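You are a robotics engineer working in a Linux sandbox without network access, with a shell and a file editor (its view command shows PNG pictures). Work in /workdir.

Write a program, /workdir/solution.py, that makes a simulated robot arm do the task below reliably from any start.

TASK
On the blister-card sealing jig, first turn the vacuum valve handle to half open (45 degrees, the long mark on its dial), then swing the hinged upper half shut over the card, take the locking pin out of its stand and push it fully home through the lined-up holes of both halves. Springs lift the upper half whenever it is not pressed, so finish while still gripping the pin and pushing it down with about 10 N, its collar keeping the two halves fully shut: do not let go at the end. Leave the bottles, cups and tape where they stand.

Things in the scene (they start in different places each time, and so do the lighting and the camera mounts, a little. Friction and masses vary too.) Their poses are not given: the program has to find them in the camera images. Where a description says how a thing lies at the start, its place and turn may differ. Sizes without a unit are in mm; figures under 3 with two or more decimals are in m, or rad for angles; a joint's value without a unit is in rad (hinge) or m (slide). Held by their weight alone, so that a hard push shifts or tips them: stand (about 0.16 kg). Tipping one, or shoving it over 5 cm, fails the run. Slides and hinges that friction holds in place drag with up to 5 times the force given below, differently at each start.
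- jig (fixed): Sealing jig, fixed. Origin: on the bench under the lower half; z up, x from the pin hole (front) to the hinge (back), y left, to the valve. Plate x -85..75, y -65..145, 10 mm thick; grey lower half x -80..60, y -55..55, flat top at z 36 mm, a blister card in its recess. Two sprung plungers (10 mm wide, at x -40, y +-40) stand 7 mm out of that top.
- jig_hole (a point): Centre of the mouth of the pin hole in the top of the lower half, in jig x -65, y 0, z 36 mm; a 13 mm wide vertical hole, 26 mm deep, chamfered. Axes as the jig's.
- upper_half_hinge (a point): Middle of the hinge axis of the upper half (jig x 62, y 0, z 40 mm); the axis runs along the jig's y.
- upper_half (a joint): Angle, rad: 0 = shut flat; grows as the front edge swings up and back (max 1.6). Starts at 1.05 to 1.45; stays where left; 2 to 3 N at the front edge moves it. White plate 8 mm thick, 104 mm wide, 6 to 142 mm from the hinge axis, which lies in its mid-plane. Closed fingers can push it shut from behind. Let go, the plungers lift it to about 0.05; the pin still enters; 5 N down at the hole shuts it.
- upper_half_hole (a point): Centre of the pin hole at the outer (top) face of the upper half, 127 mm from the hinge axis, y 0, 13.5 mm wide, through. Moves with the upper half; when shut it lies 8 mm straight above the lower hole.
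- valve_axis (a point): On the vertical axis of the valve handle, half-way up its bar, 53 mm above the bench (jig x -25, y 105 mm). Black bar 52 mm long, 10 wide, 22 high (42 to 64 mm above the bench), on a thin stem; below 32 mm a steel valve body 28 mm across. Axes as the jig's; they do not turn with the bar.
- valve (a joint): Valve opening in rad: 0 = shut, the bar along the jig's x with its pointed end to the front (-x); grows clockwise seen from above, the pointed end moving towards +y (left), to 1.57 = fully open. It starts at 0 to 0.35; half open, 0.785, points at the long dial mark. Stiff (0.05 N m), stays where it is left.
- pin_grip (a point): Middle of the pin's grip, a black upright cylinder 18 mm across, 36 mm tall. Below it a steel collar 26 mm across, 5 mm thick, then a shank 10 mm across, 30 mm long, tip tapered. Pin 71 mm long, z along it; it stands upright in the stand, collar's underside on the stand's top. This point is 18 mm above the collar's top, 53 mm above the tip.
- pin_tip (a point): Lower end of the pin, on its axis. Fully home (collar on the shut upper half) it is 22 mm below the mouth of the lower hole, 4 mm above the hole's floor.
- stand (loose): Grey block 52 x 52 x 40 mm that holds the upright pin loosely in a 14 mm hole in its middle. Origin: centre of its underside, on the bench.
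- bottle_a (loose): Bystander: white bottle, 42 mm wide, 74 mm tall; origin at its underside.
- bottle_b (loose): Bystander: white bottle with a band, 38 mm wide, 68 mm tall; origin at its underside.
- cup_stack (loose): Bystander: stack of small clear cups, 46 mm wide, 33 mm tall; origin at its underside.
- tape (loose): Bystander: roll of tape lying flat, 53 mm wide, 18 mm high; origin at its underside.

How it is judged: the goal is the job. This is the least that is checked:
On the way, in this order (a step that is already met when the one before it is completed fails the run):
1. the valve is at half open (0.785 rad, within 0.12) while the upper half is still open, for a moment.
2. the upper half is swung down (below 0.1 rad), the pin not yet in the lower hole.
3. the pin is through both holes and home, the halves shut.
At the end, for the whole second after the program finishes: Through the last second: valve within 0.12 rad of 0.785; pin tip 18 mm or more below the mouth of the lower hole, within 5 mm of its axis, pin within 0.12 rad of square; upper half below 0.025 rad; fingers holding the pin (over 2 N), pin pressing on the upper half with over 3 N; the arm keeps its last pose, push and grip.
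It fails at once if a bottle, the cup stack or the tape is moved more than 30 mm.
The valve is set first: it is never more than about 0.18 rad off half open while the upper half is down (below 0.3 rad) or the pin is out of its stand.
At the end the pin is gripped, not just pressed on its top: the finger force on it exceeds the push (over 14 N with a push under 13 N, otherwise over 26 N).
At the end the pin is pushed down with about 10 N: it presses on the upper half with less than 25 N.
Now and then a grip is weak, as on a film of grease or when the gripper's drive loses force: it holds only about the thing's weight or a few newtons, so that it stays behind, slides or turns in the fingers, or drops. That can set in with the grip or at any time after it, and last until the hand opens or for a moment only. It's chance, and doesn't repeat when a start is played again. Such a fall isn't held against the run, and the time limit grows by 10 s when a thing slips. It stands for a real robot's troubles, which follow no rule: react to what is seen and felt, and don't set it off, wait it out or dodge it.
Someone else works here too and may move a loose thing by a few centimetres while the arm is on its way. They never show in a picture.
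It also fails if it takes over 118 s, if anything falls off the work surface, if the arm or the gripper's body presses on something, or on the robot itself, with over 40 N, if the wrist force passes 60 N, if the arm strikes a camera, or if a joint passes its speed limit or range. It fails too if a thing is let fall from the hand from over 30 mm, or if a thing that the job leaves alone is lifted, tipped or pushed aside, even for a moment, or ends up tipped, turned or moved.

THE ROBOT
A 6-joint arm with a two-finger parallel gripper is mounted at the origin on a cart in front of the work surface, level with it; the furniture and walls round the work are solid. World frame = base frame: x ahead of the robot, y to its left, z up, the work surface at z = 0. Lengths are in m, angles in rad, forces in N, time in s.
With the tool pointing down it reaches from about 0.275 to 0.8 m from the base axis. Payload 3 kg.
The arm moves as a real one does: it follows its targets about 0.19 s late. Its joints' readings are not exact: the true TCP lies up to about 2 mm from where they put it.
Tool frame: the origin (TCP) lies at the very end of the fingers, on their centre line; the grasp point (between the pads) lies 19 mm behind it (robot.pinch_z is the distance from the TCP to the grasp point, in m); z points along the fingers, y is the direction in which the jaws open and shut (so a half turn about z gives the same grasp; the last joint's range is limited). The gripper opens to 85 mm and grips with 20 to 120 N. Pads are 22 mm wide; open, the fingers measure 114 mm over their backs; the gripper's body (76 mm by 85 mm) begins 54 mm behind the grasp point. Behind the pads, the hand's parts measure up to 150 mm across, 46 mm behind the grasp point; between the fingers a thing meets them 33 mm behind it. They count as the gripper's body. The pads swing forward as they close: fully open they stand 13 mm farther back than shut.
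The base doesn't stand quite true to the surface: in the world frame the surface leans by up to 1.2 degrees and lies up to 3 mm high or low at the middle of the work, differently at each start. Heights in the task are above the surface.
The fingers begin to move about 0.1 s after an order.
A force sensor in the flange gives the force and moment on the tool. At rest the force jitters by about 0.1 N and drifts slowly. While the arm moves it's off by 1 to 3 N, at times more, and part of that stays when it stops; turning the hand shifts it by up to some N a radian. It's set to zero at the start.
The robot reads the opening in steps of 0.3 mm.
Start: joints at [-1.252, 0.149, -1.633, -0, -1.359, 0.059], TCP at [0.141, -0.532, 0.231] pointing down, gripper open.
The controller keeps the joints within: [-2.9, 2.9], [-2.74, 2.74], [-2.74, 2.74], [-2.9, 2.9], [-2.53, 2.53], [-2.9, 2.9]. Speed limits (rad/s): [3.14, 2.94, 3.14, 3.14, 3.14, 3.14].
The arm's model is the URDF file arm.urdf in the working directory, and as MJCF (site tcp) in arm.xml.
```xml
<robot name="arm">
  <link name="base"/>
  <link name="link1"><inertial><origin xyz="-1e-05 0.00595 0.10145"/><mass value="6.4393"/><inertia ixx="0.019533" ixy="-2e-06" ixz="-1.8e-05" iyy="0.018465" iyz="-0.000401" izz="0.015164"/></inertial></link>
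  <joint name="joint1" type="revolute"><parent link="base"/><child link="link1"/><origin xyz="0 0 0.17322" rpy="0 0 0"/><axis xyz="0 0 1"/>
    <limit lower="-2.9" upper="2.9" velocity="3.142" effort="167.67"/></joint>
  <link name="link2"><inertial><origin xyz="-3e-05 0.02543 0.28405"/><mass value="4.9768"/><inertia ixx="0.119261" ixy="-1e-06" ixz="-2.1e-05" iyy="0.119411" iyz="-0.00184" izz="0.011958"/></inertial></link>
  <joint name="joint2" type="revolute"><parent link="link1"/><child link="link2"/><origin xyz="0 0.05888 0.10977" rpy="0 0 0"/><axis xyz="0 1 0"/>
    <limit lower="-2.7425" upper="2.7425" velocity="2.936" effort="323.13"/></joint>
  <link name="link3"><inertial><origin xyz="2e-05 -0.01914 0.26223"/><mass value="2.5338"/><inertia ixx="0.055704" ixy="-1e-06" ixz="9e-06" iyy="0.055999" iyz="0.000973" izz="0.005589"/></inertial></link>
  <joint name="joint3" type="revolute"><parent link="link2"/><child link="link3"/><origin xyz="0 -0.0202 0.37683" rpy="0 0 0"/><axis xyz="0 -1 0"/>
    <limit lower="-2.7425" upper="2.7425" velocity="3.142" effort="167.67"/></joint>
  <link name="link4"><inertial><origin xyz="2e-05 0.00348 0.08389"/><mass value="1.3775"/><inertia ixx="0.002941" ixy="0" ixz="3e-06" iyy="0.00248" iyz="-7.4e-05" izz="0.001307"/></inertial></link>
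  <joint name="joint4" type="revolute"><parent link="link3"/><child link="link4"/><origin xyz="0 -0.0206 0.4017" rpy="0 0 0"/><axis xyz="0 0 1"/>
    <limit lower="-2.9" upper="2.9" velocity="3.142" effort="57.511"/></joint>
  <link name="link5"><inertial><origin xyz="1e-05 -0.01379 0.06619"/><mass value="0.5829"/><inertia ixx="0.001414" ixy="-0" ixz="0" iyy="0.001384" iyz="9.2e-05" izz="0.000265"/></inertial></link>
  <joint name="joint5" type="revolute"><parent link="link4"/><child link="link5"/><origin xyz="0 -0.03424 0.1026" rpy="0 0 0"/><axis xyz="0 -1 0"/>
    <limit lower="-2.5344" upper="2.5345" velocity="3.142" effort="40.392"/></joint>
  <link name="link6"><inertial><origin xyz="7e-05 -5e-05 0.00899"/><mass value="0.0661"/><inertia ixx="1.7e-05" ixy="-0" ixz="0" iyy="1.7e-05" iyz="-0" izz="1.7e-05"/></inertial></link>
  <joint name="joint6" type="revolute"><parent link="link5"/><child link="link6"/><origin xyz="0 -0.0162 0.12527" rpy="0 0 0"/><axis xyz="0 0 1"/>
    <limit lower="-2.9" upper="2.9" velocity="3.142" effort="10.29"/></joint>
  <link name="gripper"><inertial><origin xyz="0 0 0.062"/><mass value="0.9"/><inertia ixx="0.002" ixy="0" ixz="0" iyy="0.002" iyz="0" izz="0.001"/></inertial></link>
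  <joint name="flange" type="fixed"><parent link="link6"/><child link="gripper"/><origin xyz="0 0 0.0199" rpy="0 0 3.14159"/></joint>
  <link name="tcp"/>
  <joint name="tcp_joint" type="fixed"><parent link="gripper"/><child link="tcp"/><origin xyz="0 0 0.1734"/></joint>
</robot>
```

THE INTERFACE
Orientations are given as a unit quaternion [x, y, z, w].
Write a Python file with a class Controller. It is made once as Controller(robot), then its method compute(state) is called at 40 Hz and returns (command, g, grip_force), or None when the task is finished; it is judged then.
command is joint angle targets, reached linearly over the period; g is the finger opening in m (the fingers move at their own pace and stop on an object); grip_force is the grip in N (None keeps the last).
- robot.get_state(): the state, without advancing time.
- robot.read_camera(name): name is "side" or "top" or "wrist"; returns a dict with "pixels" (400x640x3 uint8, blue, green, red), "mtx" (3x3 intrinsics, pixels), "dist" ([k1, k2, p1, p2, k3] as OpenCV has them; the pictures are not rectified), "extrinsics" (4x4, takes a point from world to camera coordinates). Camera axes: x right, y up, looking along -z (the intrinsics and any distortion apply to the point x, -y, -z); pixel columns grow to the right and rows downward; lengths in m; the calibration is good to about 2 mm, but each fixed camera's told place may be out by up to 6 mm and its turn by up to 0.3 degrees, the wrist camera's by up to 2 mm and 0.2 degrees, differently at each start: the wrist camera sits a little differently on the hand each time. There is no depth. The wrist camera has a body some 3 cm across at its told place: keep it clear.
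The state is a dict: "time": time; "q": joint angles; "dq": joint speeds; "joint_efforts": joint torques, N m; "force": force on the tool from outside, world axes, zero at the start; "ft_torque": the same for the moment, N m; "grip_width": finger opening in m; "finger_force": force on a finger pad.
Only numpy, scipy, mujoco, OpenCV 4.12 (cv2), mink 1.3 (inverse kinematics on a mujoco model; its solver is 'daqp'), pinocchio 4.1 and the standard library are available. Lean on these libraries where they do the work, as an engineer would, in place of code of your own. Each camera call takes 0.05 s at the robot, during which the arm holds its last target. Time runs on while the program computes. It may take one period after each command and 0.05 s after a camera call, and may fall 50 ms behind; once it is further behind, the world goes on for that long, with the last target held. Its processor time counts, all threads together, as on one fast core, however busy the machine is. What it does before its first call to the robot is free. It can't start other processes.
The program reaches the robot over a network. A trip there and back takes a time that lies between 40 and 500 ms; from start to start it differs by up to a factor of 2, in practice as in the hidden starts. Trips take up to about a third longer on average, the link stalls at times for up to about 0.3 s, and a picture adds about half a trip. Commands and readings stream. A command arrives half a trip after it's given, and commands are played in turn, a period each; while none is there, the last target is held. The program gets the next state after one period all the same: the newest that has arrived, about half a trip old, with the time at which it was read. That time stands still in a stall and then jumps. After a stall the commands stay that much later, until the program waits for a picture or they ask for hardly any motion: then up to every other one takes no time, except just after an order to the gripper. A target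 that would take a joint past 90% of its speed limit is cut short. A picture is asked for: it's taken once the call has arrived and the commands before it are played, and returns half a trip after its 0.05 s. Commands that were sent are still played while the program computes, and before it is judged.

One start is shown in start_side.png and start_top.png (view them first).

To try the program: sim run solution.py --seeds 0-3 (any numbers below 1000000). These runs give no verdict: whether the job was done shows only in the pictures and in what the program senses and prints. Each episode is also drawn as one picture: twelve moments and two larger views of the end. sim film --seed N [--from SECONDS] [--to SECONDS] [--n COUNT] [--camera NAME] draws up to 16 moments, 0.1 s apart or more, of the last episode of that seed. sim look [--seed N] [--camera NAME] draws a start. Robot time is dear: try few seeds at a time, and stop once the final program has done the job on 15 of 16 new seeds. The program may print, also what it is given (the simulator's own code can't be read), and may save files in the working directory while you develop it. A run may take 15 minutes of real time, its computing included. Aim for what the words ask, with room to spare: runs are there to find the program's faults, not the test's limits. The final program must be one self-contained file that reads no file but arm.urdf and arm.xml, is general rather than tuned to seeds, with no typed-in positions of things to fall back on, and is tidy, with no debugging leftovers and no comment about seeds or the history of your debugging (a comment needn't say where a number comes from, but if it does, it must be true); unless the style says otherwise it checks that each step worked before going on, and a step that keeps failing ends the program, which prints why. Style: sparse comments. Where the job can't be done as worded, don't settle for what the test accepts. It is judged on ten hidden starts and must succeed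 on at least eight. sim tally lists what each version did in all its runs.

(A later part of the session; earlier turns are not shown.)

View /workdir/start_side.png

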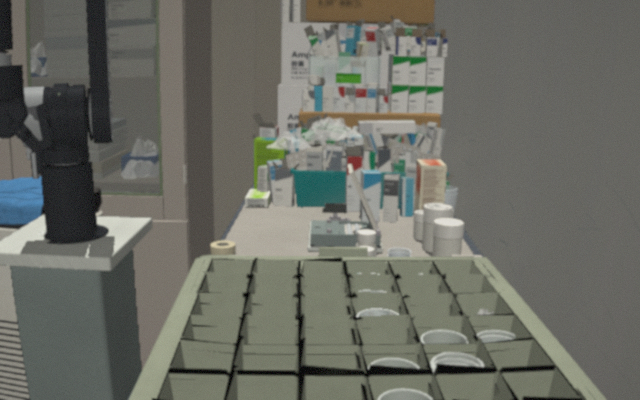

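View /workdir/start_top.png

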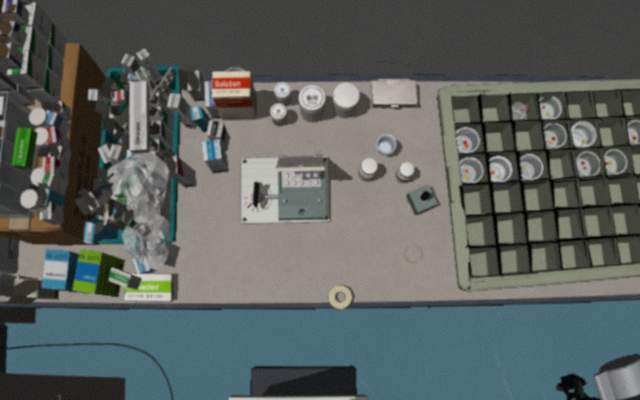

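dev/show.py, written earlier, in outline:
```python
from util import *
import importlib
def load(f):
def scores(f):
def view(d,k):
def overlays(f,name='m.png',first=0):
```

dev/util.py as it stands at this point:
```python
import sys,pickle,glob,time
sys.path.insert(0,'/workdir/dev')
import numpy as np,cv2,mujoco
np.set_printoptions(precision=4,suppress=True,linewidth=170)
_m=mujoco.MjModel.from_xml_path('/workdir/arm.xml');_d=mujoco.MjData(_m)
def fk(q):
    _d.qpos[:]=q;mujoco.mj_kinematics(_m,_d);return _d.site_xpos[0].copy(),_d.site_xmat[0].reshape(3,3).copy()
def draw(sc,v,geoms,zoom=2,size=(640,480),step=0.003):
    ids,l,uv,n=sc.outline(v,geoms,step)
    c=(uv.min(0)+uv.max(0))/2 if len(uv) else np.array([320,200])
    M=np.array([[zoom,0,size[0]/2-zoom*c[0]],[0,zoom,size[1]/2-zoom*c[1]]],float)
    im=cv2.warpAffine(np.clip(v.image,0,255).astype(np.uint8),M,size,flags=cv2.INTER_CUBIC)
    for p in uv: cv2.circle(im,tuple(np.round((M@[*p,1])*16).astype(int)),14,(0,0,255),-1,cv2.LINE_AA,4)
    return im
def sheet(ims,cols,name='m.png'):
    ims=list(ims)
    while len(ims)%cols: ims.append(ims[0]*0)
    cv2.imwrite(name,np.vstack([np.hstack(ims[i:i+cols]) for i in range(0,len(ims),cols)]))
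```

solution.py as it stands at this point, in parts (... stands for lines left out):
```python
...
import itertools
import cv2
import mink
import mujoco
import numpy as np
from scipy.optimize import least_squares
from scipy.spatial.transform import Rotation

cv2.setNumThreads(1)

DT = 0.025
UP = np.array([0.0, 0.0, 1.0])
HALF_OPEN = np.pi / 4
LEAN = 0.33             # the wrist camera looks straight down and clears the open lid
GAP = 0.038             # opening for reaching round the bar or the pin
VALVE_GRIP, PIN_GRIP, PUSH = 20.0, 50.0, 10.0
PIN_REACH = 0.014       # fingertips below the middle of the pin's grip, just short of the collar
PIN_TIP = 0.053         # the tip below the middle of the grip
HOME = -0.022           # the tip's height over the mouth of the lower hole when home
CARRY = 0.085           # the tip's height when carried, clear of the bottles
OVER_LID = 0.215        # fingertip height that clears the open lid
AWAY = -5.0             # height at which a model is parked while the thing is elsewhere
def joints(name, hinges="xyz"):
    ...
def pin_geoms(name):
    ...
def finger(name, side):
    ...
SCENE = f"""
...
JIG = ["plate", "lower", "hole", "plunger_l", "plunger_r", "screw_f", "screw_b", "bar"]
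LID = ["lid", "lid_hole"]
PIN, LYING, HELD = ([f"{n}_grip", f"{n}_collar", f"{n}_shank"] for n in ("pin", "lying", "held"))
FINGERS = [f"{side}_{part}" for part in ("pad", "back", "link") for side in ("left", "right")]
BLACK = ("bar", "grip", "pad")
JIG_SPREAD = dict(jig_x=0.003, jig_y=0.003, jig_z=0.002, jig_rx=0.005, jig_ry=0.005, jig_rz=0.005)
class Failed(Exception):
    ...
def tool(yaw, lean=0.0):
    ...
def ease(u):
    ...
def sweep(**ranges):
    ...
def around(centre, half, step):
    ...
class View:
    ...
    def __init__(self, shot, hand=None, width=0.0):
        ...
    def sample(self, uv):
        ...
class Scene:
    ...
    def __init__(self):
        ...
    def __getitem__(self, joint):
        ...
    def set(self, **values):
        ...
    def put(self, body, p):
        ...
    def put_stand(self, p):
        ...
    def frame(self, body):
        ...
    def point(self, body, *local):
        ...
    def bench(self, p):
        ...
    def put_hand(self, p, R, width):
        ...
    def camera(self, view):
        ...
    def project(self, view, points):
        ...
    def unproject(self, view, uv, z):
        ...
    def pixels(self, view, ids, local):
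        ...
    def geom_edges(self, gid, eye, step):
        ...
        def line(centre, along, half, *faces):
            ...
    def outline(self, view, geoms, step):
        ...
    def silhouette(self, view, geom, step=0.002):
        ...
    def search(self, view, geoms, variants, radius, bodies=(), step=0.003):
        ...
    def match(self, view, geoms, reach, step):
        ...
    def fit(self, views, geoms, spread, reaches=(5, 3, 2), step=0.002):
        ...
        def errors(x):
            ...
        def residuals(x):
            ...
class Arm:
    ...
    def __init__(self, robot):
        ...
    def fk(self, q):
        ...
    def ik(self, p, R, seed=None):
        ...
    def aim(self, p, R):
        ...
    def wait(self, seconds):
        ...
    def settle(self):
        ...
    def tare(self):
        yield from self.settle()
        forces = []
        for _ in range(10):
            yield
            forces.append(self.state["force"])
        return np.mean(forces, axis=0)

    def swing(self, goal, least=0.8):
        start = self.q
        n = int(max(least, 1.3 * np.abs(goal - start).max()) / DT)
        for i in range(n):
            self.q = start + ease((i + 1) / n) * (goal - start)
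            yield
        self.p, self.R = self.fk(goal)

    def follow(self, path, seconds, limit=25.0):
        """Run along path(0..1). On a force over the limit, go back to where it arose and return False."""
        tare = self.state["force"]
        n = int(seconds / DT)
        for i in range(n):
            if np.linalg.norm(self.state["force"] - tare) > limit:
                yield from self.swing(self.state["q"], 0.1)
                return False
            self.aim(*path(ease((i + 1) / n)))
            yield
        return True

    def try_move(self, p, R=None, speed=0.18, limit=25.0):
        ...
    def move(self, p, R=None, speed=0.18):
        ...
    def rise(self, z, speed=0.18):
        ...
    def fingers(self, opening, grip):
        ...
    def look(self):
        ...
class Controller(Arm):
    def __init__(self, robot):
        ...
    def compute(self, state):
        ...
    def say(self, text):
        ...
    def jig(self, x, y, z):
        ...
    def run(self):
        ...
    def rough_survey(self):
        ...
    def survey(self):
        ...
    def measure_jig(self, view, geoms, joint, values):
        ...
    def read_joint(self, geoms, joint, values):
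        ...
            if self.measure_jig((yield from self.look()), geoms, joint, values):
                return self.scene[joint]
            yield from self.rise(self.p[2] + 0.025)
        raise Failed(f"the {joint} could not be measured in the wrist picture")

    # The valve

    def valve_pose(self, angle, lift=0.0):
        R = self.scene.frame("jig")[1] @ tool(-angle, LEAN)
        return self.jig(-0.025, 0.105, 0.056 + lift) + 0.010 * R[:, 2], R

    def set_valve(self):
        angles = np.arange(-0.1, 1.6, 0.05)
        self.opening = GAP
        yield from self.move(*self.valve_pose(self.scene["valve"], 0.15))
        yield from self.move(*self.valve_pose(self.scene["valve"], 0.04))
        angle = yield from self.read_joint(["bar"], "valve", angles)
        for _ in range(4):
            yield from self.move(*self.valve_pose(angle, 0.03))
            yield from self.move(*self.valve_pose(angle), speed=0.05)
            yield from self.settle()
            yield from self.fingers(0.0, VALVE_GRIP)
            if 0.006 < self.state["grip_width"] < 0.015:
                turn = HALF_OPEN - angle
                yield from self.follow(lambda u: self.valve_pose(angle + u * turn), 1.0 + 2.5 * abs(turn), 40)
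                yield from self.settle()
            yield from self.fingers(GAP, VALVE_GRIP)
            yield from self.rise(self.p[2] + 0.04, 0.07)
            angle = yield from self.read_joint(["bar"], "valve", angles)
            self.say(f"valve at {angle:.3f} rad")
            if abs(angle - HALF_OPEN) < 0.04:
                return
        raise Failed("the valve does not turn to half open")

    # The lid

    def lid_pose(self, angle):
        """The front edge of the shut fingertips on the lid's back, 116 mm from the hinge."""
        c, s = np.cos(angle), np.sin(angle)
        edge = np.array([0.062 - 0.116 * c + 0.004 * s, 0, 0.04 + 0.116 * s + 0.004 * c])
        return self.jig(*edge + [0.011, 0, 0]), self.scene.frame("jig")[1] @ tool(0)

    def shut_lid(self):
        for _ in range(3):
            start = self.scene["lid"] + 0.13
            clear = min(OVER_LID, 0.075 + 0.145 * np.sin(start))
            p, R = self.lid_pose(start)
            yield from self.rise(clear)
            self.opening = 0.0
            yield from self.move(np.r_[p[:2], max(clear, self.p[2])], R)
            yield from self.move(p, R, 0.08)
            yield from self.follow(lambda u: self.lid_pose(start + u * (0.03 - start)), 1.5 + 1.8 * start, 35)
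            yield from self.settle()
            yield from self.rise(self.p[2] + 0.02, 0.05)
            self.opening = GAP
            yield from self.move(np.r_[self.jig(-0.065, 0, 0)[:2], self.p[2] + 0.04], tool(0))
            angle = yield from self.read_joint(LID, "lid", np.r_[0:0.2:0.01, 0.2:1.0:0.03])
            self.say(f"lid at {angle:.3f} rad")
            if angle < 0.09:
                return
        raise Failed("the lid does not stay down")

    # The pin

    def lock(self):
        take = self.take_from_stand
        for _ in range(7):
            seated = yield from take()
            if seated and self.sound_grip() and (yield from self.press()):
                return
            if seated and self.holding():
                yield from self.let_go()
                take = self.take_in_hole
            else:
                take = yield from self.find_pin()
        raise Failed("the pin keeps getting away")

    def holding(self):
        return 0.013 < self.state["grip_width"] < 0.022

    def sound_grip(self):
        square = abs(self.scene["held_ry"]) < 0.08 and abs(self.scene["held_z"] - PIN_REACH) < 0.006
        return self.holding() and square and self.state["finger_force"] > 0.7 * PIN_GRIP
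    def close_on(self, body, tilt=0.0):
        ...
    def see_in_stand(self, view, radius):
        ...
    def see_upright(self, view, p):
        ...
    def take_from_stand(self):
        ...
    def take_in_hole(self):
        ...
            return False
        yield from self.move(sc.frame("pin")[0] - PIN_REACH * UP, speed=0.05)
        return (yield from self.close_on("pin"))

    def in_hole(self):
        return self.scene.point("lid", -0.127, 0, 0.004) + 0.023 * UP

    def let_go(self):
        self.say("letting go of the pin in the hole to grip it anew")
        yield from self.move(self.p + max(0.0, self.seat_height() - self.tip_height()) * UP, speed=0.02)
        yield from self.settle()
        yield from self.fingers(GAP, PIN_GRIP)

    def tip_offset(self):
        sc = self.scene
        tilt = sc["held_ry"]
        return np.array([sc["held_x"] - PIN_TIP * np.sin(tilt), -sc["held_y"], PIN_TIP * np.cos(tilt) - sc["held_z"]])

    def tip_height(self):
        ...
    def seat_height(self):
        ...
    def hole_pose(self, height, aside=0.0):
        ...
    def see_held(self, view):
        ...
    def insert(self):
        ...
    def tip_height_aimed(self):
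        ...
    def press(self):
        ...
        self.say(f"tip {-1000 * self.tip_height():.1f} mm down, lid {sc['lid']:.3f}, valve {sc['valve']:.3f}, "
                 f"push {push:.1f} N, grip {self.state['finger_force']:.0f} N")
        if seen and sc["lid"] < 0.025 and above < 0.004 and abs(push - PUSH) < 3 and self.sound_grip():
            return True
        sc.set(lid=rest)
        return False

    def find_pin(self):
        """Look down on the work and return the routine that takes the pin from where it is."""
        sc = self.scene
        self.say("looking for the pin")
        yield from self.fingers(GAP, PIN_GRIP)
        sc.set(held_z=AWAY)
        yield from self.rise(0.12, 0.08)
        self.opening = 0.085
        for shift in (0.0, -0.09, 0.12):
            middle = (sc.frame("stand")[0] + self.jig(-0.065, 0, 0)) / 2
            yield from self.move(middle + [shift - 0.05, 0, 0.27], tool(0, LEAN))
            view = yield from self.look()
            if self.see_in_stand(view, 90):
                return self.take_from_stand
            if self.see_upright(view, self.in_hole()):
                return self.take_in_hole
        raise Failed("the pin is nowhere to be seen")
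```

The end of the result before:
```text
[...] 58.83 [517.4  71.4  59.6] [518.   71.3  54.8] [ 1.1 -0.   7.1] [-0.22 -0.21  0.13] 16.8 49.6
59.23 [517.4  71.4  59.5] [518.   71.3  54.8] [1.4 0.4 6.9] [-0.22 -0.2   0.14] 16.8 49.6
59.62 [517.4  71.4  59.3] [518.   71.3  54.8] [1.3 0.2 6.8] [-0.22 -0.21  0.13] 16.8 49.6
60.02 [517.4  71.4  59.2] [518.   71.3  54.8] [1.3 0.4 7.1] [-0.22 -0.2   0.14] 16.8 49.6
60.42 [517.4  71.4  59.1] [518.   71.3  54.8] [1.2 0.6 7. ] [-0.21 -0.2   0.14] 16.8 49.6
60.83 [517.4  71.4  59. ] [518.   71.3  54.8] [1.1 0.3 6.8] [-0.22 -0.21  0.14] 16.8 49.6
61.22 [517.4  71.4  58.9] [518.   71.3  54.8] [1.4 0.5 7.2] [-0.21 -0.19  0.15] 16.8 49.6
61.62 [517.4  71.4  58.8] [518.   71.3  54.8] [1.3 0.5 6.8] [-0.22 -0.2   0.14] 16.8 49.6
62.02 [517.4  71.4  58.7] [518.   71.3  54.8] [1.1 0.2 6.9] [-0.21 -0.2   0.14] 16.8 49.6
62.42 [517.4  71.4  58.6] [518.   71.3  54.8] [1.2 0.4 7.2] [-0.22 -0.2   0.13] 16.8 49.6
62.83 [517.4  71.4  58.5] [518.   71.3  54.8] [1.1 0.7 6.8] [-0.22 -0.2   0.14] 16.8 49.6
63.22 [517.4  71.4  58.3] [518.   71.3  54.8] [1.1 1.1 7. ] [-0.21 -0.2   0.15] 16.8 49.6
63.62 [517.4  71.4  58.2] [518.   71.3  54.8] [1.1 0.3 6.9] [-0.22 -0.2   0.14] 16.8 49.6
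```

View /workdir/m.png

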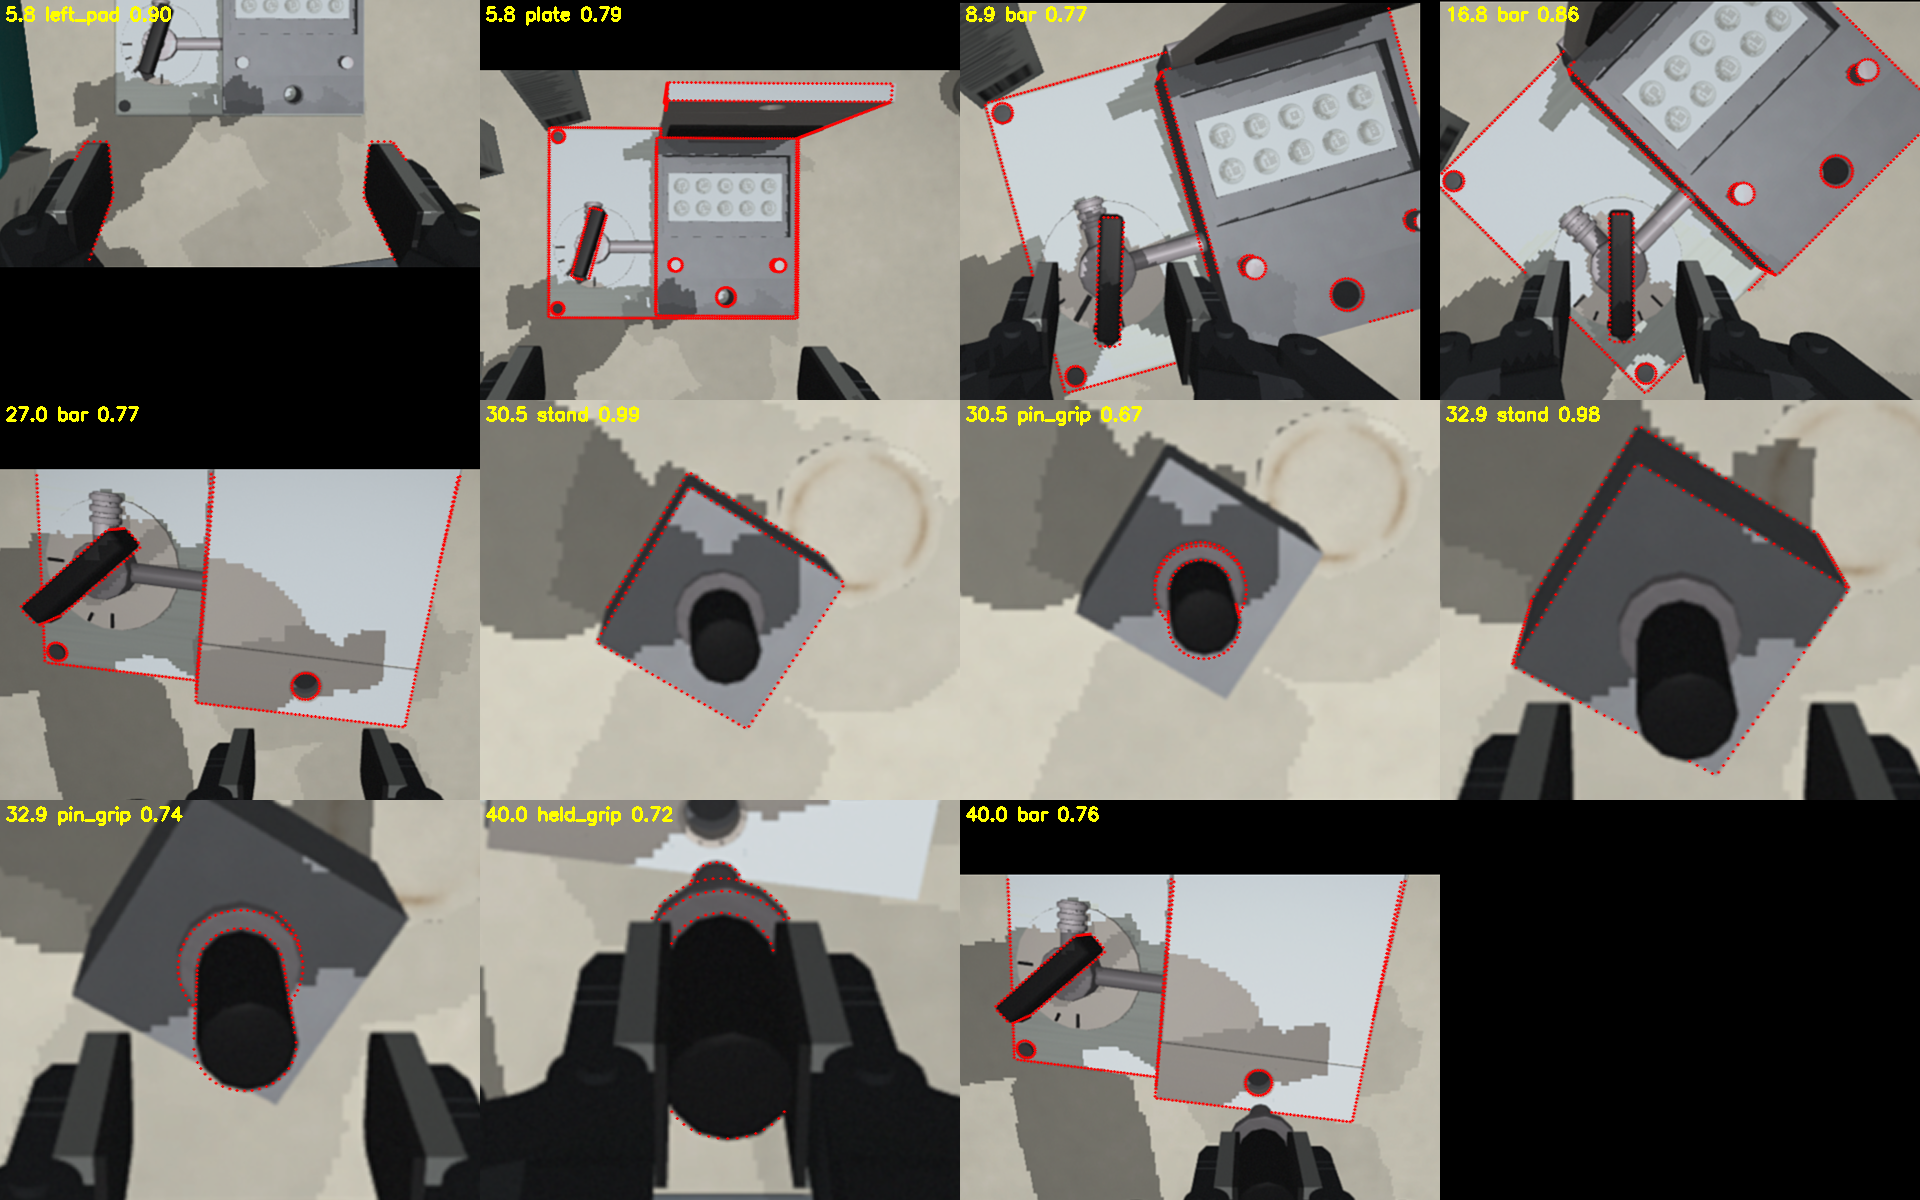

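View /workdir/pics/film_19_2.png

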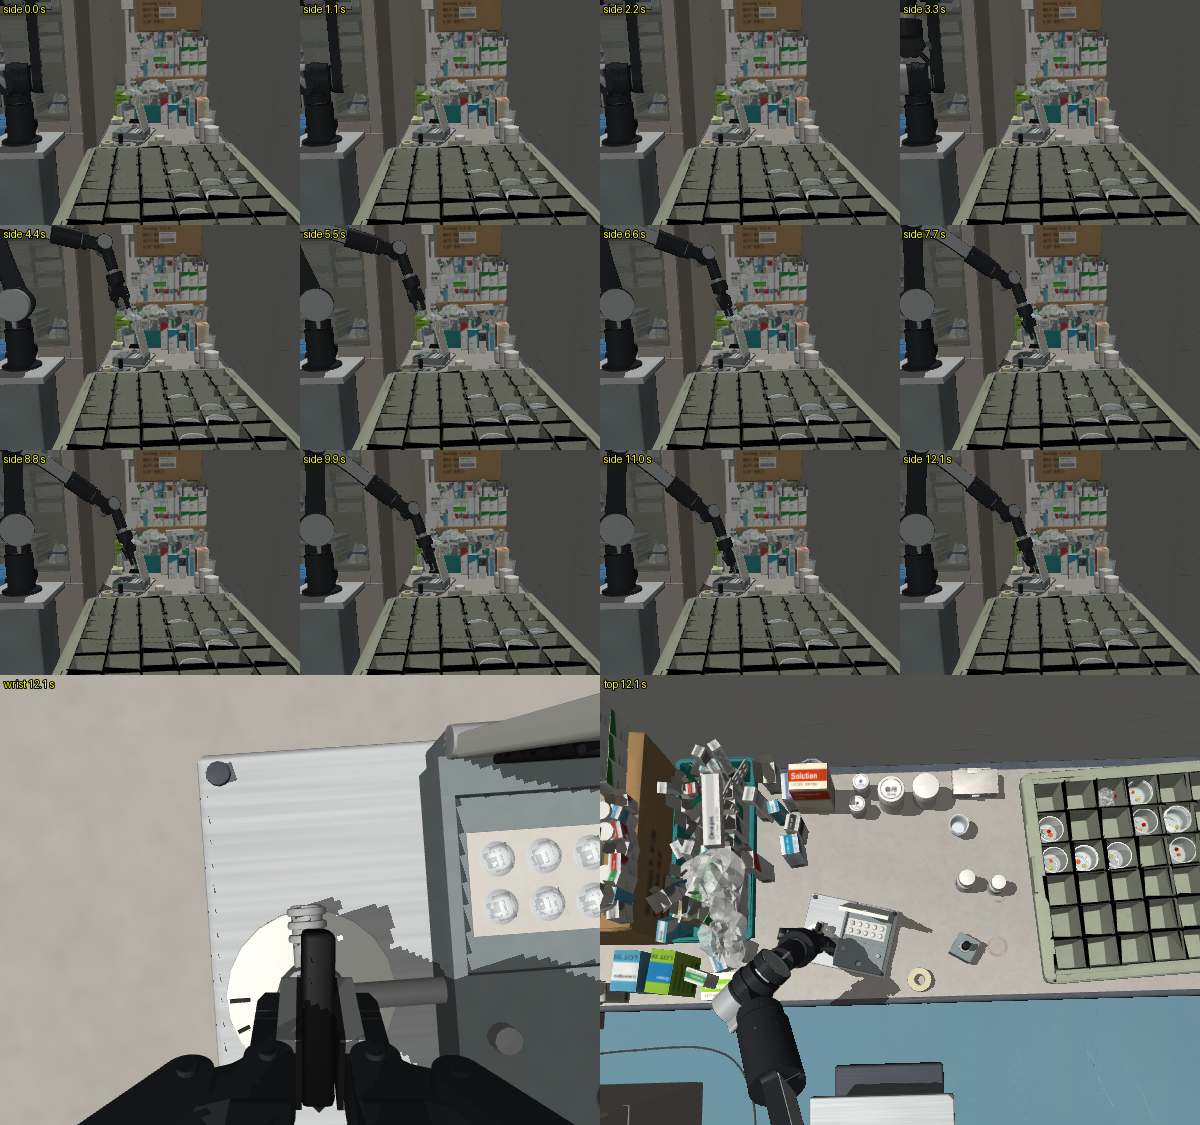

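```bash
cd /workdir; python - <<'E'
s=open('solution.py').read()
def rep(a,b):
    global s
    assert s.count(a)==1,(s.count(a),a)
    s=s.replace(a,b)
def between(a,b,new):
    global s
    i=s.index(a);j=s.index(b,i);s=s[:i]+new+s[j:]
between('    def valve_pose','    # The lid','''    def valve_pose(self, angle, lift=0.0):
        """Poses differ by a turn of the last joint only: the others stick and would strain the stem."""
        roll = np.arctan(np.tan(angle - HALF_OPEN) / np.cos(VALVE_LEAN))
        R = self.scene.frame("jig")[1] @ tool(-HALF_OPEN, VALVE_LEAN) @ Rotation.from_euler("z", roll).as_matrix()
        return self.jig(-0.025, 0.105, 0.056 + lift) + 0.009 * R[:, 2], R

    def set_valve(self):
        angles = np.arange(-0.1, 1.6, 0.05)
        self.opening = GAP
        yield from self.move(*self.valve_pose(self.scene["valve"], 0.15))
        yield from self.move(*self.valve_pose(self.scene["valve"], 0.04))
        angle = yield from self.read_joint(["bar"], "valve", angles)
        for _ in range(4):
            yield from self.move(*self.valve_pose(angle, 0.03))
            yield from self.move(*self.valve_pose(angle), speed=0.04)
            yield from self.settle()
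            yield from self.fingers(0.0, VALVE_GRIP)
            if 0.006 < self.state["grip_width"] < 0.018:
                turn = HALF_OPEN - angle
                yield from self.follow(lambda u: self.valve_pose(angle + u * turn), 1.0 + 2.0 * abs(turn), 35)
                yield from self.settle()
            yield from self.fingers(GAP, VALVE_GRIP)
            yield from self.rise(self.p[2] + 0.04, 0.07)
            angle = yield from self.read_joint(["bar"], "valve", angles)
            self.say(f"valve at {angle:.3f} rad")
            if abs(angle - HALF_OPEN) < 0.04:
                return
        raise Failed("the valve does not turn to half open")

''')
rep('''LEAN = 0.33             # the wrist camera looks straight down and clears the open lid
''','''LEAN = 0.33             # the wrist camera looks straight down
VALVE_LEAN = 0.28       # the wrist camera clears the open lid
''')
rep('''On a force over the limit, go back to where it arose and return False."""''','''Stop and return False on a force over the limit."""''')
rep('''                yield from self.swing(self.state["q"], 0.1)
''','')
rep('def swing(self, goal, least=0.8):','def swing(self, goal):')
rep('max(least,','max(0.8,')
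between('    def shut_lid','    # The pin','''    def shut_lid(self):
        for _ in range(3):
            start = self.scene["lid"] + 0.13
            clear = min(OVER_LID, 0.075 + 0.145 * np.sin(start))
            p, R = self.lid_pose(start)
            yield from self.rise(clear)
            self.opening = 0.0
            yield from self.move(np.r_[p[:2], max(clear, self.p[2])], R)
            yield from self.move(p, R, 0.08)
            tare = yield from self.tare()
            yield from self.follow(lambda u: self.lid_pose(start + u * (0.05 - start)), 1.5 + 1.8 * start, 35)
            felt = yield from self.feel_stop(tare)
            yield from self.rise(self.p[2] + 0.015, 0.02)
            self.opening = GAP
            yield from self.move(np.r_[self.jig(-0.065, 0, 0)[:2], self.p[2] + 0.045], tool(0))
            angle = yield from self.read_joint(LID, "lid", np.r_[0:0.2:0.01, 0.2:1.0:0.03])
            self.say(f"lid at {angle:.3f} rad; felt {felt} {1000*(self.shut_z-self.jig(-.065,0,.044)[2]):.1f}")
            if felt and angle < 0.1:
                return
        raise Failed("the lid does not shut")

    def feel_stop(self, tare):
        """Press the lid on against its springs until it goes no further, and note how high its top is then."""
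        seen = []
        while self.p[2] > self.jig(-0.043, 0, 0.036)[2]:
            z, force = self.fk(self.state["q"])[0][2], (self.state["force"] - tare)[2]
            seen.append((z, force))
            before = np.median([f for h, f in seen if z + 0.0005 < h < z + 0.003] or [20.0])
            if force > max(12.0, before + 6.0) or force > 30:
                self.shut_z = z + self.jig(-0.065, 0, 0)[2] - self.jig(-0.043, 0, 0)[2]
                return abs(self.shut_z - self.jig(-0.065, 0, 0.044)[2]) < 0.005
            self.aim(self.p - 0.002 * DT * UP, self.R)
            yield
        return False

''')
between('    def let_go','    def tip_offset','''    def let_go(self):
        self.say("letting go of the pin in the hole to grip it anew")
        yield from self.settle()
        yield from self.fingers(GAP, PIN_GRIP)

''')
between('    def press','    def find_pin','''    def collar_gap(self, p):
        """How far the collar is above the shut lid with the fingertips at p."""
        return (p + self.R @ self.tip_offset())[2] + 0.030 - self.shut_z

    def press(self):
        """Creep down to the push. It is reached from above only, as the joints stick when they reverse."""
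        sc = self.scene
        seen, resting = [], 0.0
        while resting < 1.3:
            push, gap = (self.state["force"] - self.zero)[2], self.collar_gap(self.fk(self.state["q"])[0])
            if not self.sound_grip() or gap < -0.0035:
                self.say(f"the grip gave way under the push {gap} {self.state}")
                return False
            seen.append((gap, push))
            springs = np.median([f for g, f in seen if gap + 0.0005 < g < gap + 0.002] or [0.0])
            stopped = gap < 0.003 and push > max(PUSH - 1.2, springs + 1.2) or push > 20
            resting = resting + DT if stopped else 0.0
            if not stopped:
                speed = 0.002 if self.collar_gap(self.p) > 0.0015 else 0.0005
                self.aim(self.p - speed * DT * UP, self.R)
            yield
        rest = sc["lid"]
        seen = self.measure_jig((yield from self.look()), LID, "lid", np.arange(-0.01, 0.1, 0.01))
        yield from self.wait(0.3)
        push = (self.state["force"] - self.zero)[2]
        self.say(f"gap {1000*gap:.1f} tip {-1000 * self.tip_height():.1f} mm down, lid {sc['lid']:.3f}, valve {sc['valve']:.3f}, "
                 f"push {push:.1f} N, grip {self.state['finger_force']:.0f} N springs {springs:.1f}")
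        if gap < 0.003 and abs(push - PUSH) < 4 and self.sound_grip():
            return True
        sc.set(lid=rest)
        return False

''')
open('solution.py','w').write(s)
E
(cat solution.py dev/log.py; echo CUT=80) > dev/try.py; sim run dev/try.py --seeds 2,3,9
```

```text
seed 2: ran (56.53 s, 4.36 s of it while the program computed)
  peaks (forces smoothed over 0.04 s; joint_speed as a share of its limit): {'wrist_N': 20.9, 'joint_speed': 0.55}
  printed:
    data/r_19461_2136.pkl
      5.5 s  jig at [ 0.505  0.029 -0.002], valve 0.04, lid 1.34
     15.9 s  valve at 0.779 rad
     30.5 s  lid at 0.027 rad; felt True 2.2
     55.1 s  gap -0.2 tip 20.1 mm down, lid 0.019, valve 0.777, push 9.9 N, grip 50 N springs -0.2
seed 3: ran (58.98 s, 4.27 s of it while the program computed)
  peaks (forces smoothed over 0.04 s; joint_speed as a share of its limit): {'wrist_N': 20.66, 'joint_speed': 0.5}
  printed:
    data/r_19460_2138.pkl
      5.4 s  jig at [ 0.634 -0.052 -0.004], valve 0.01, lid 1.36
     17.1 s  valve at 0.781 rad
     31.9 s  lid at 0.022 rad; felt True 2.0
     57.4 s  gap -0.6 tip 19.8 mm down, lid 0.029, valve 0.781, push 11.1 N, grip 50 N springs -0.0
seed 9: ran (57.4 s, 4.22 s of it while the program computed)
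  peaks (forces smoothed over 0.04 s; joint_speed as a share of its limit): {'wrist_N': 17.8, 'joint_speed': 0.48}
  printed:
    data/r_19460_2139.pkl
      5.2 s  jig at [ 0.658 -0.052 -0.002], valve 0.32, lid 1.28
     15.0 s  valve at 0.778 rad
     29.4 s  lid at 0.030 rad; felt True 1.2
     55.9 s  gap -0.4 tip 19.1 mm down, lid 0.035, valve 0.757, push 9.9 N, grip 50 N springs 1.6
seed 2 drawn, picture: /workdir/pics/film_22_2.png
seed 3 drawn, picture: /workdir/pics/film_22_3.png
seed 9 drawn, picture: /workdir/pics/film_22_9.png
3 run
```

```bash
cd /workdir; (cat solution.py dev/log.py; cat <<'E'
_L=Controller
class Controller(_L):
    def lock(s):
        s.opening=0.085
        for p,y,l in (((-0.13,0,0.07),0,1.05),((-0.11,-0.03,0.09),0.8,0.95),((-0.03,0.03,0.16),0,0.33)):
            yield from s.move(s.jig(*p),tool(s.scene['jig_rz']+y,l))
            v=yield from s.look()
            s.measure_jig(v,LID,'lid',np.arange(-.01,.1,.01)); print(s.scene.d.qpos[:8])
E
) > dev/try.py; sim run dev/try.py --seeds 9; f=$(ls -t data/r_* | head -1); python dev/show.py $f 19 29 10; python - <<E
import sys;sys.path.insert(0,'dev')
from show import *
d=load('$f')
for k,n,g,r,q in d['fits']:
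    if k=='fit': print(n,g[:2],round(r,2),q[:8])
sc=Scene();sc.d.qpos[:]=d['fits'][-1][4]
ims=[cv2.resize(c['pixels'],None,fx=1.5,fy=1.5,interpolation=2) for c in d['shots'][-4:]]
sheet(ims,2)
E
```

View /workdir/m.png

```text
seed 9: ran (39.37 s, 3.46 s of it while the program computed)
  peaks (forces smoothed over 0.04 s; joint_speed as a share of its limit): {'wrist_N': 18.13, 'joint_speed': 0.88}
  printed:
    data/r_19544_2203.pkl
      5.2 s  jig at [ 0.658 -0.052 -0.002], valve 0.32, lid 1.28
     15.0 s  valve at 0.777 rad
     29.4 s  lid at 0.030 rad; felt True 1.2
    [ 0.6571 -0.0497 -0.0026 -0.0142  0.0086  0.1691  0.0028  0.795 ]
    [ 0.6558 -0.0509 -0.0025 -0.0125  0.0147  0.1667 -0.0003  0.7978]
    [ 0.6569 -0.051  -0.0042 -0.0186  0.0132  0.1655  0.0367  0.7777]
seed 9 drawn, picture: /workdir/pics/film_23_9.png
1 run
19.00 [716.5 -38.  153. ] [716.6 -37.9 153.4] [0. 0. 0.] [-0.   -0.03 -0.03] 0.0 0.0
19.26 [716.4 -38.  153. ] [716.5 -37.9 153.2] [ 0.5 -0.1 -0.3] [-0.01 -0.02 -0.02] 0.0 0.0
19.51 [715.4 -38.2 152.8] [716.5 -37.9 153.1] [0.4 0.2 0.1] [-0.   -0.02 -0.04] 0.0 0.0
19.76 [711.9 -38.7 152.4] [715.9 -37.9 152.2] [ 0.3 -0.4  0.3] [ 0.01 -0.02 -0.03] 0.0 0.0
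20.01 [705.4 -39.9 151.2] [713.  -37.9 147.8] [ 0.2 -0.  -1.1] [-0.01 -0.05 -0.03] 0.0 0.0
20.26 [695.6 -41.6 148.7] [708.5 -39.4 149.8] [ 0.5 -0.  -1.1] [-0.02 -0.04 -0.03] 0.0 0.0
20.51 [683.1 -43.8 144. ] [700.6 -40.6 149.7] [ 1.  -0.8 -0.8] [-0.01 -0.04 -0.02] 0.0 0.0
20.76 [669.1 -46.3 136.6] [689.9 -42.3 146.6] [ 4.1 -0.7  0.2] [ 0.02 -0.7  -0.  ] 0.0 1.6
21.01 [654.9 -48.9 126.3] [676.3 -44.7 140.7] [ 3.9 -0.4 -0.4] [ 0.04 -0.61 -0.03] 0.0 1.6
21.26 [642.1 -51.3 113.4] [661.9 -47.2 131.9] [1.6 0.7 3.1] [ 0.06 -0.24 -0.03] 0.0 1.6
21.51 [631.7 -53.4  99. ] [648.3 -49.7 120.1] [0.3 2.  2.1] [ 0.35 -0.07 -0.06] 0.0 1.6
21.76 [624.3 -55.   84.6] [636.7 -52.1 106.2] [-0.1  1.8  3. ] [ 0.41  0.01 -0.04] 0.0 1.6
22.01 [619.6 -56.1  71.8] [627.8 -54.1  91.7] [0.5 3.3 3.8] [ 0.47  0.02 -0.07] 0.0 1.5
22.26 [617.  -56.8  61.5] [622.1 -55.5  78.9] [-0.2  3.2  1.8] [ 0.5  -0.03 -0.05] 0.0 1.5
22.51 [615.8 -57.2  54.5] [619.5 -56.6  70.5] [-0.8  2.7  2.4] [ 0.42  0.15 -0.05] 0.0 1.5
22.76 [615.3 -57.3  50.7] [616.7 -57.1  59. ] [-0.1  1.7  3.1] [ 0.37  0.09 -0.06] 0.0 1.5
23.01 [615.2 -57.4  49.5] [615.7 -57.3  52.7] [-0.1  2.2  2.5] [ 0.34 -0.01 -0.05] 0.0 1.4
23.26 [615.2 -57.4  49.2] [615.4 -57.4  50.2] [0.1 2.3 4. ] [ 0.36 -0.01 -0.05] 0.0 2.1
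23.51 [615.2 -57.4  48.7] [615.4 -57.4  49.6] [0.7 2.9 4. ] [ 0.36 -0.09 -0.07] 0.0 2.2
23.76 [615.2 -57.4  48.2] [615.3 -57.4  49. ] [1.  2.2 3.8] [ 0.36 -0.12 -0.05] 0.0 2.3
24.01 [615.2 -57.4  47.7] [615.3 -57.4  48.5] [1.3 1.5 4.5] [ 0.36 -0.15 -0.04] 0.0 2.5
24.25 [615.2 -57.4  47.2] [615.2 -57.4  48. ] [0.6 1.6 4.4] [ 0.34 -0.13 -0.03] 0.0 2.6
24.51 [615.2 -57.4  46.7] [615.2 -57.4  47.5] [0.9 2.1 4.5] [ 0.38 -0.05 -0.04] 0.0 2.7
24.76 [615.2 -57.4  46.2] [615.1 -57.4  47. ] [0.9 1.8 5.6] [ 0.37 -0.02 -0.05] 0.0 2.8
25.01 [615.2 -57.4  45.7] [615.1 -57.4  46.5] [-0.1  1.8  5.5] [ 0.33 -0.   -0.04] 0.0 2.9
25.26 [615.2 -57.4  45.2] [615.1 -57.4  46. ] [-0.4  2.3  5.7] [ 0.32  0.04 -0.05] 0.0 3.0
25.51 [615.2 -57.4  44.7] [615.  -57.4  45.5] [-0.4  1.5  5.9] [ 0.3   0.07 -0.04] 0.0 3.1
25.76 [615.2 -57.4  44.2] [615.  -57.4  45.1] [-0.3  1.3  6.6] [ 0.27  0.12 -0.04] 0.0 3.3
26.01 [615.2 -57.4  43.7] [615.  -57.4  44.6] [-1.1  1.2  6.6] [ 0.25  0.15 -0.04] 0.0 3.4
26.26 [615.2 -57.4  43.2] [614.9 -57.4  44.1] [-0.8  1.6  6.9] [ 0.21  0.18 -0.03] 0.0 3.6
26.51 [615.2 -57.4  42.7] [614.9 -57.4  43.7] [-1.2  1.3  7.4] [ 0.18  0.21 -0.04] 0.0 3.9
26.76 [615.2 -57.4  42.2] [614.9 -57.4  43.4] [-1.8  1.5 10.4] [ 0.22  0.28 -0.04] 0.0 5.4
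27.01 [615.2 -57.4  42.1] [614.9 -57.4  43.3] [-4.2  1.5 14.7] [ 0.26  0.68 -0.04] 0.0 7.6
27.25 [615.2 -57.4  45.6] [614.9 -57.4  43.2] [-4.2  1.9 17.6] [ 0.27  0.64 -0.05] 0.0 8.9
27.51 [615.2 -57.4  52.1] [614.9 -57.4  43.2] [-4.   1.8 17.6] [ 0.28  0.64 -0.05] 0.0 8.9
27.76 [615.2 -57.4  56.4] [614.8 -57.4  43.2] [ 2.1  1.7 14.2] [ 0.28 -0.54 -0.03] 0.0 7.4
28.01 [614.8 -57.5  57.7] [611.7 -57.4  47.6] [-0.5 -0.  -1.6] [-0.02 -0.04 -0.02] 0.0 0.0
28.26 [601.1 -60.5  84.9] [613.3 -57.5  54.5] [ 0.3 -0.1 -1.3] [-0.01 -0.04 -0.03] 2.4 0.0
28.51 [592.5 -62.4 101.9] [612.7 -61.1  71.5] [ 0.5 -0.5 -0.9] [-0.04 -0.08 -0.04] 37.7 0.0
28.76 [592.5 -62.4 101.9] [598.4 -63.6 100.2] [-0.   1.1 -0.2] [-0.04 -0.   -0.05] 38.0 0.0
1 ['left_pad', 'right_pad'] 0.87 [ 0.6652 -0.048  -0.      0.      0.      0.17    1.25    0.17  ]
1 ['plate', 'lower'] 0.8 [ 0.6576 -0.0515 -0.0025 -0.0224  0.0003  0.1627  1.2821  0.324 ]
2 ['bar', 'hole'] 0.79 [ 0.6566 -0.0516 -0.0012 -0.0247  0.009   0.1657  1.2821  0.3221]
3 ['bar', 'hole'] 0.79 [ 0.6566 -0.0517 -0.0011 -0.0264  0.0133  0.1654  1.2821  0.7767]
4 ['bar', 'hole'] 0.72 [ 0.6583 -0.0509 -0.0018 -0.0233  0.0018  0.1697  0.03    0.78  ]
5 ['bar', 'hole'] 0.71 [ 0.6571 -0.0497 -0.0026 -0.0142  0.0086  0.1691  0.0028  0.795 ]
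6 ['bar', 'hole'] 0.79 [ 0.6558 -0.0509 -0.0025 -0.0125  0.0147  0.1667 -0.0003  0.7978]
7 ['bar', 'hole'] 0.77 [ 0.6569 -0.051  -0.0042 -0.0186  0.0132  0.1655  0.0367  0.7777]
```

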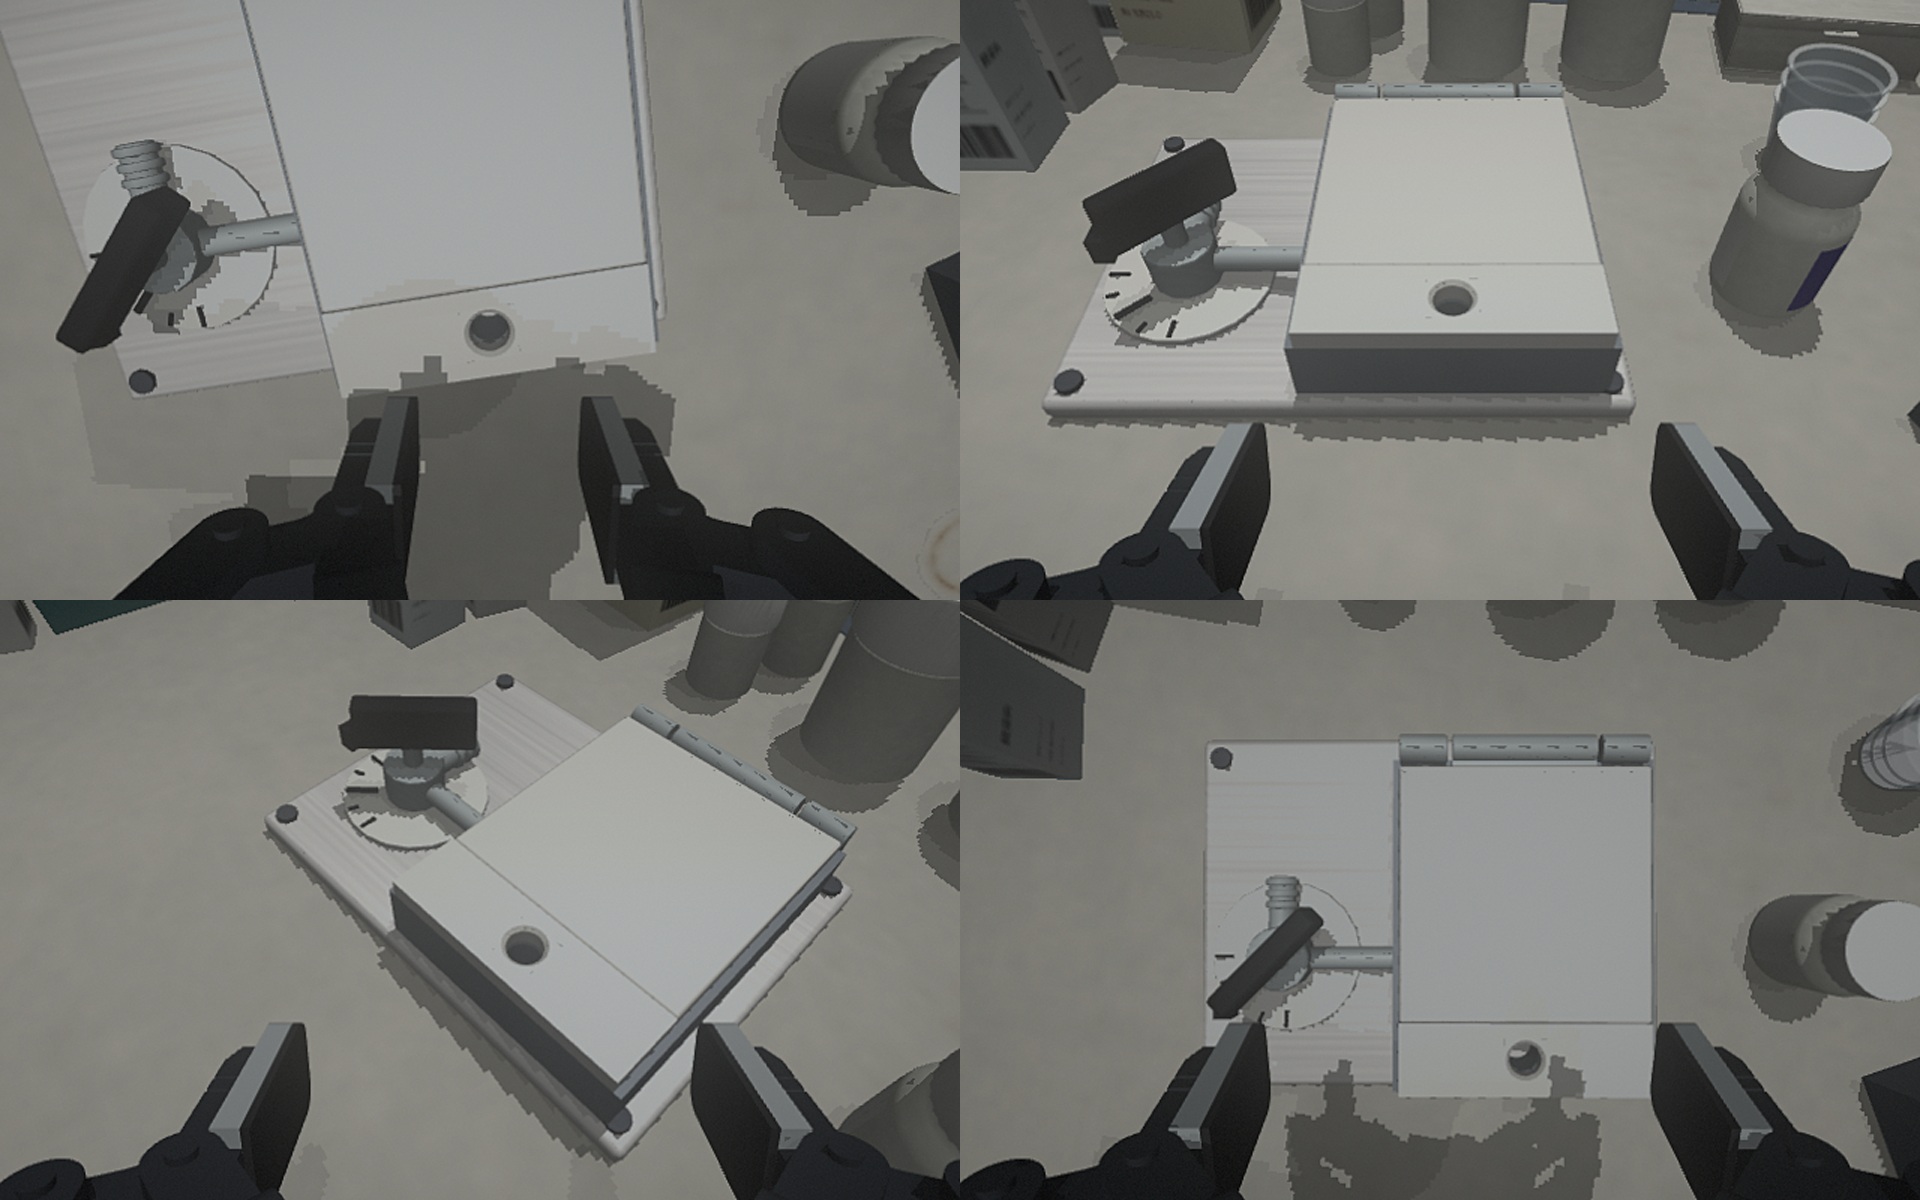

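```bash
cd /workdir; cat > dev/t5.py <<'E'
from util import *
ims=[]
for f in sorted(glob.glob('data/a*')):
    d=pickle.load(open(f,'rb'));im=d[1]['pixels'].copy()
    g=cv2.GaussianBlur(cv2.cvtColor(im,cv2.COLOR_BGR2GRAY),(0,0),1)
    c=cv2.HoughCircles(g,cv2.HOUGH_GRADIENT_ALT,1.5,25,param1=120,param2=0.7,minRadius=15,maxRadius=34)
    for x,y,r in (c[0] if c is not None else []): cv2.circle(im,(int(x),int(y)),int(r),(0,0,255),1);cv2.putText(im,f'{r:.0f}',(int(x),int(y)),0,.5,(255,0,0))
    ims.append(im)
sheet(ims,3)
E
python dev/t5.py
```

View /workdir/m.png

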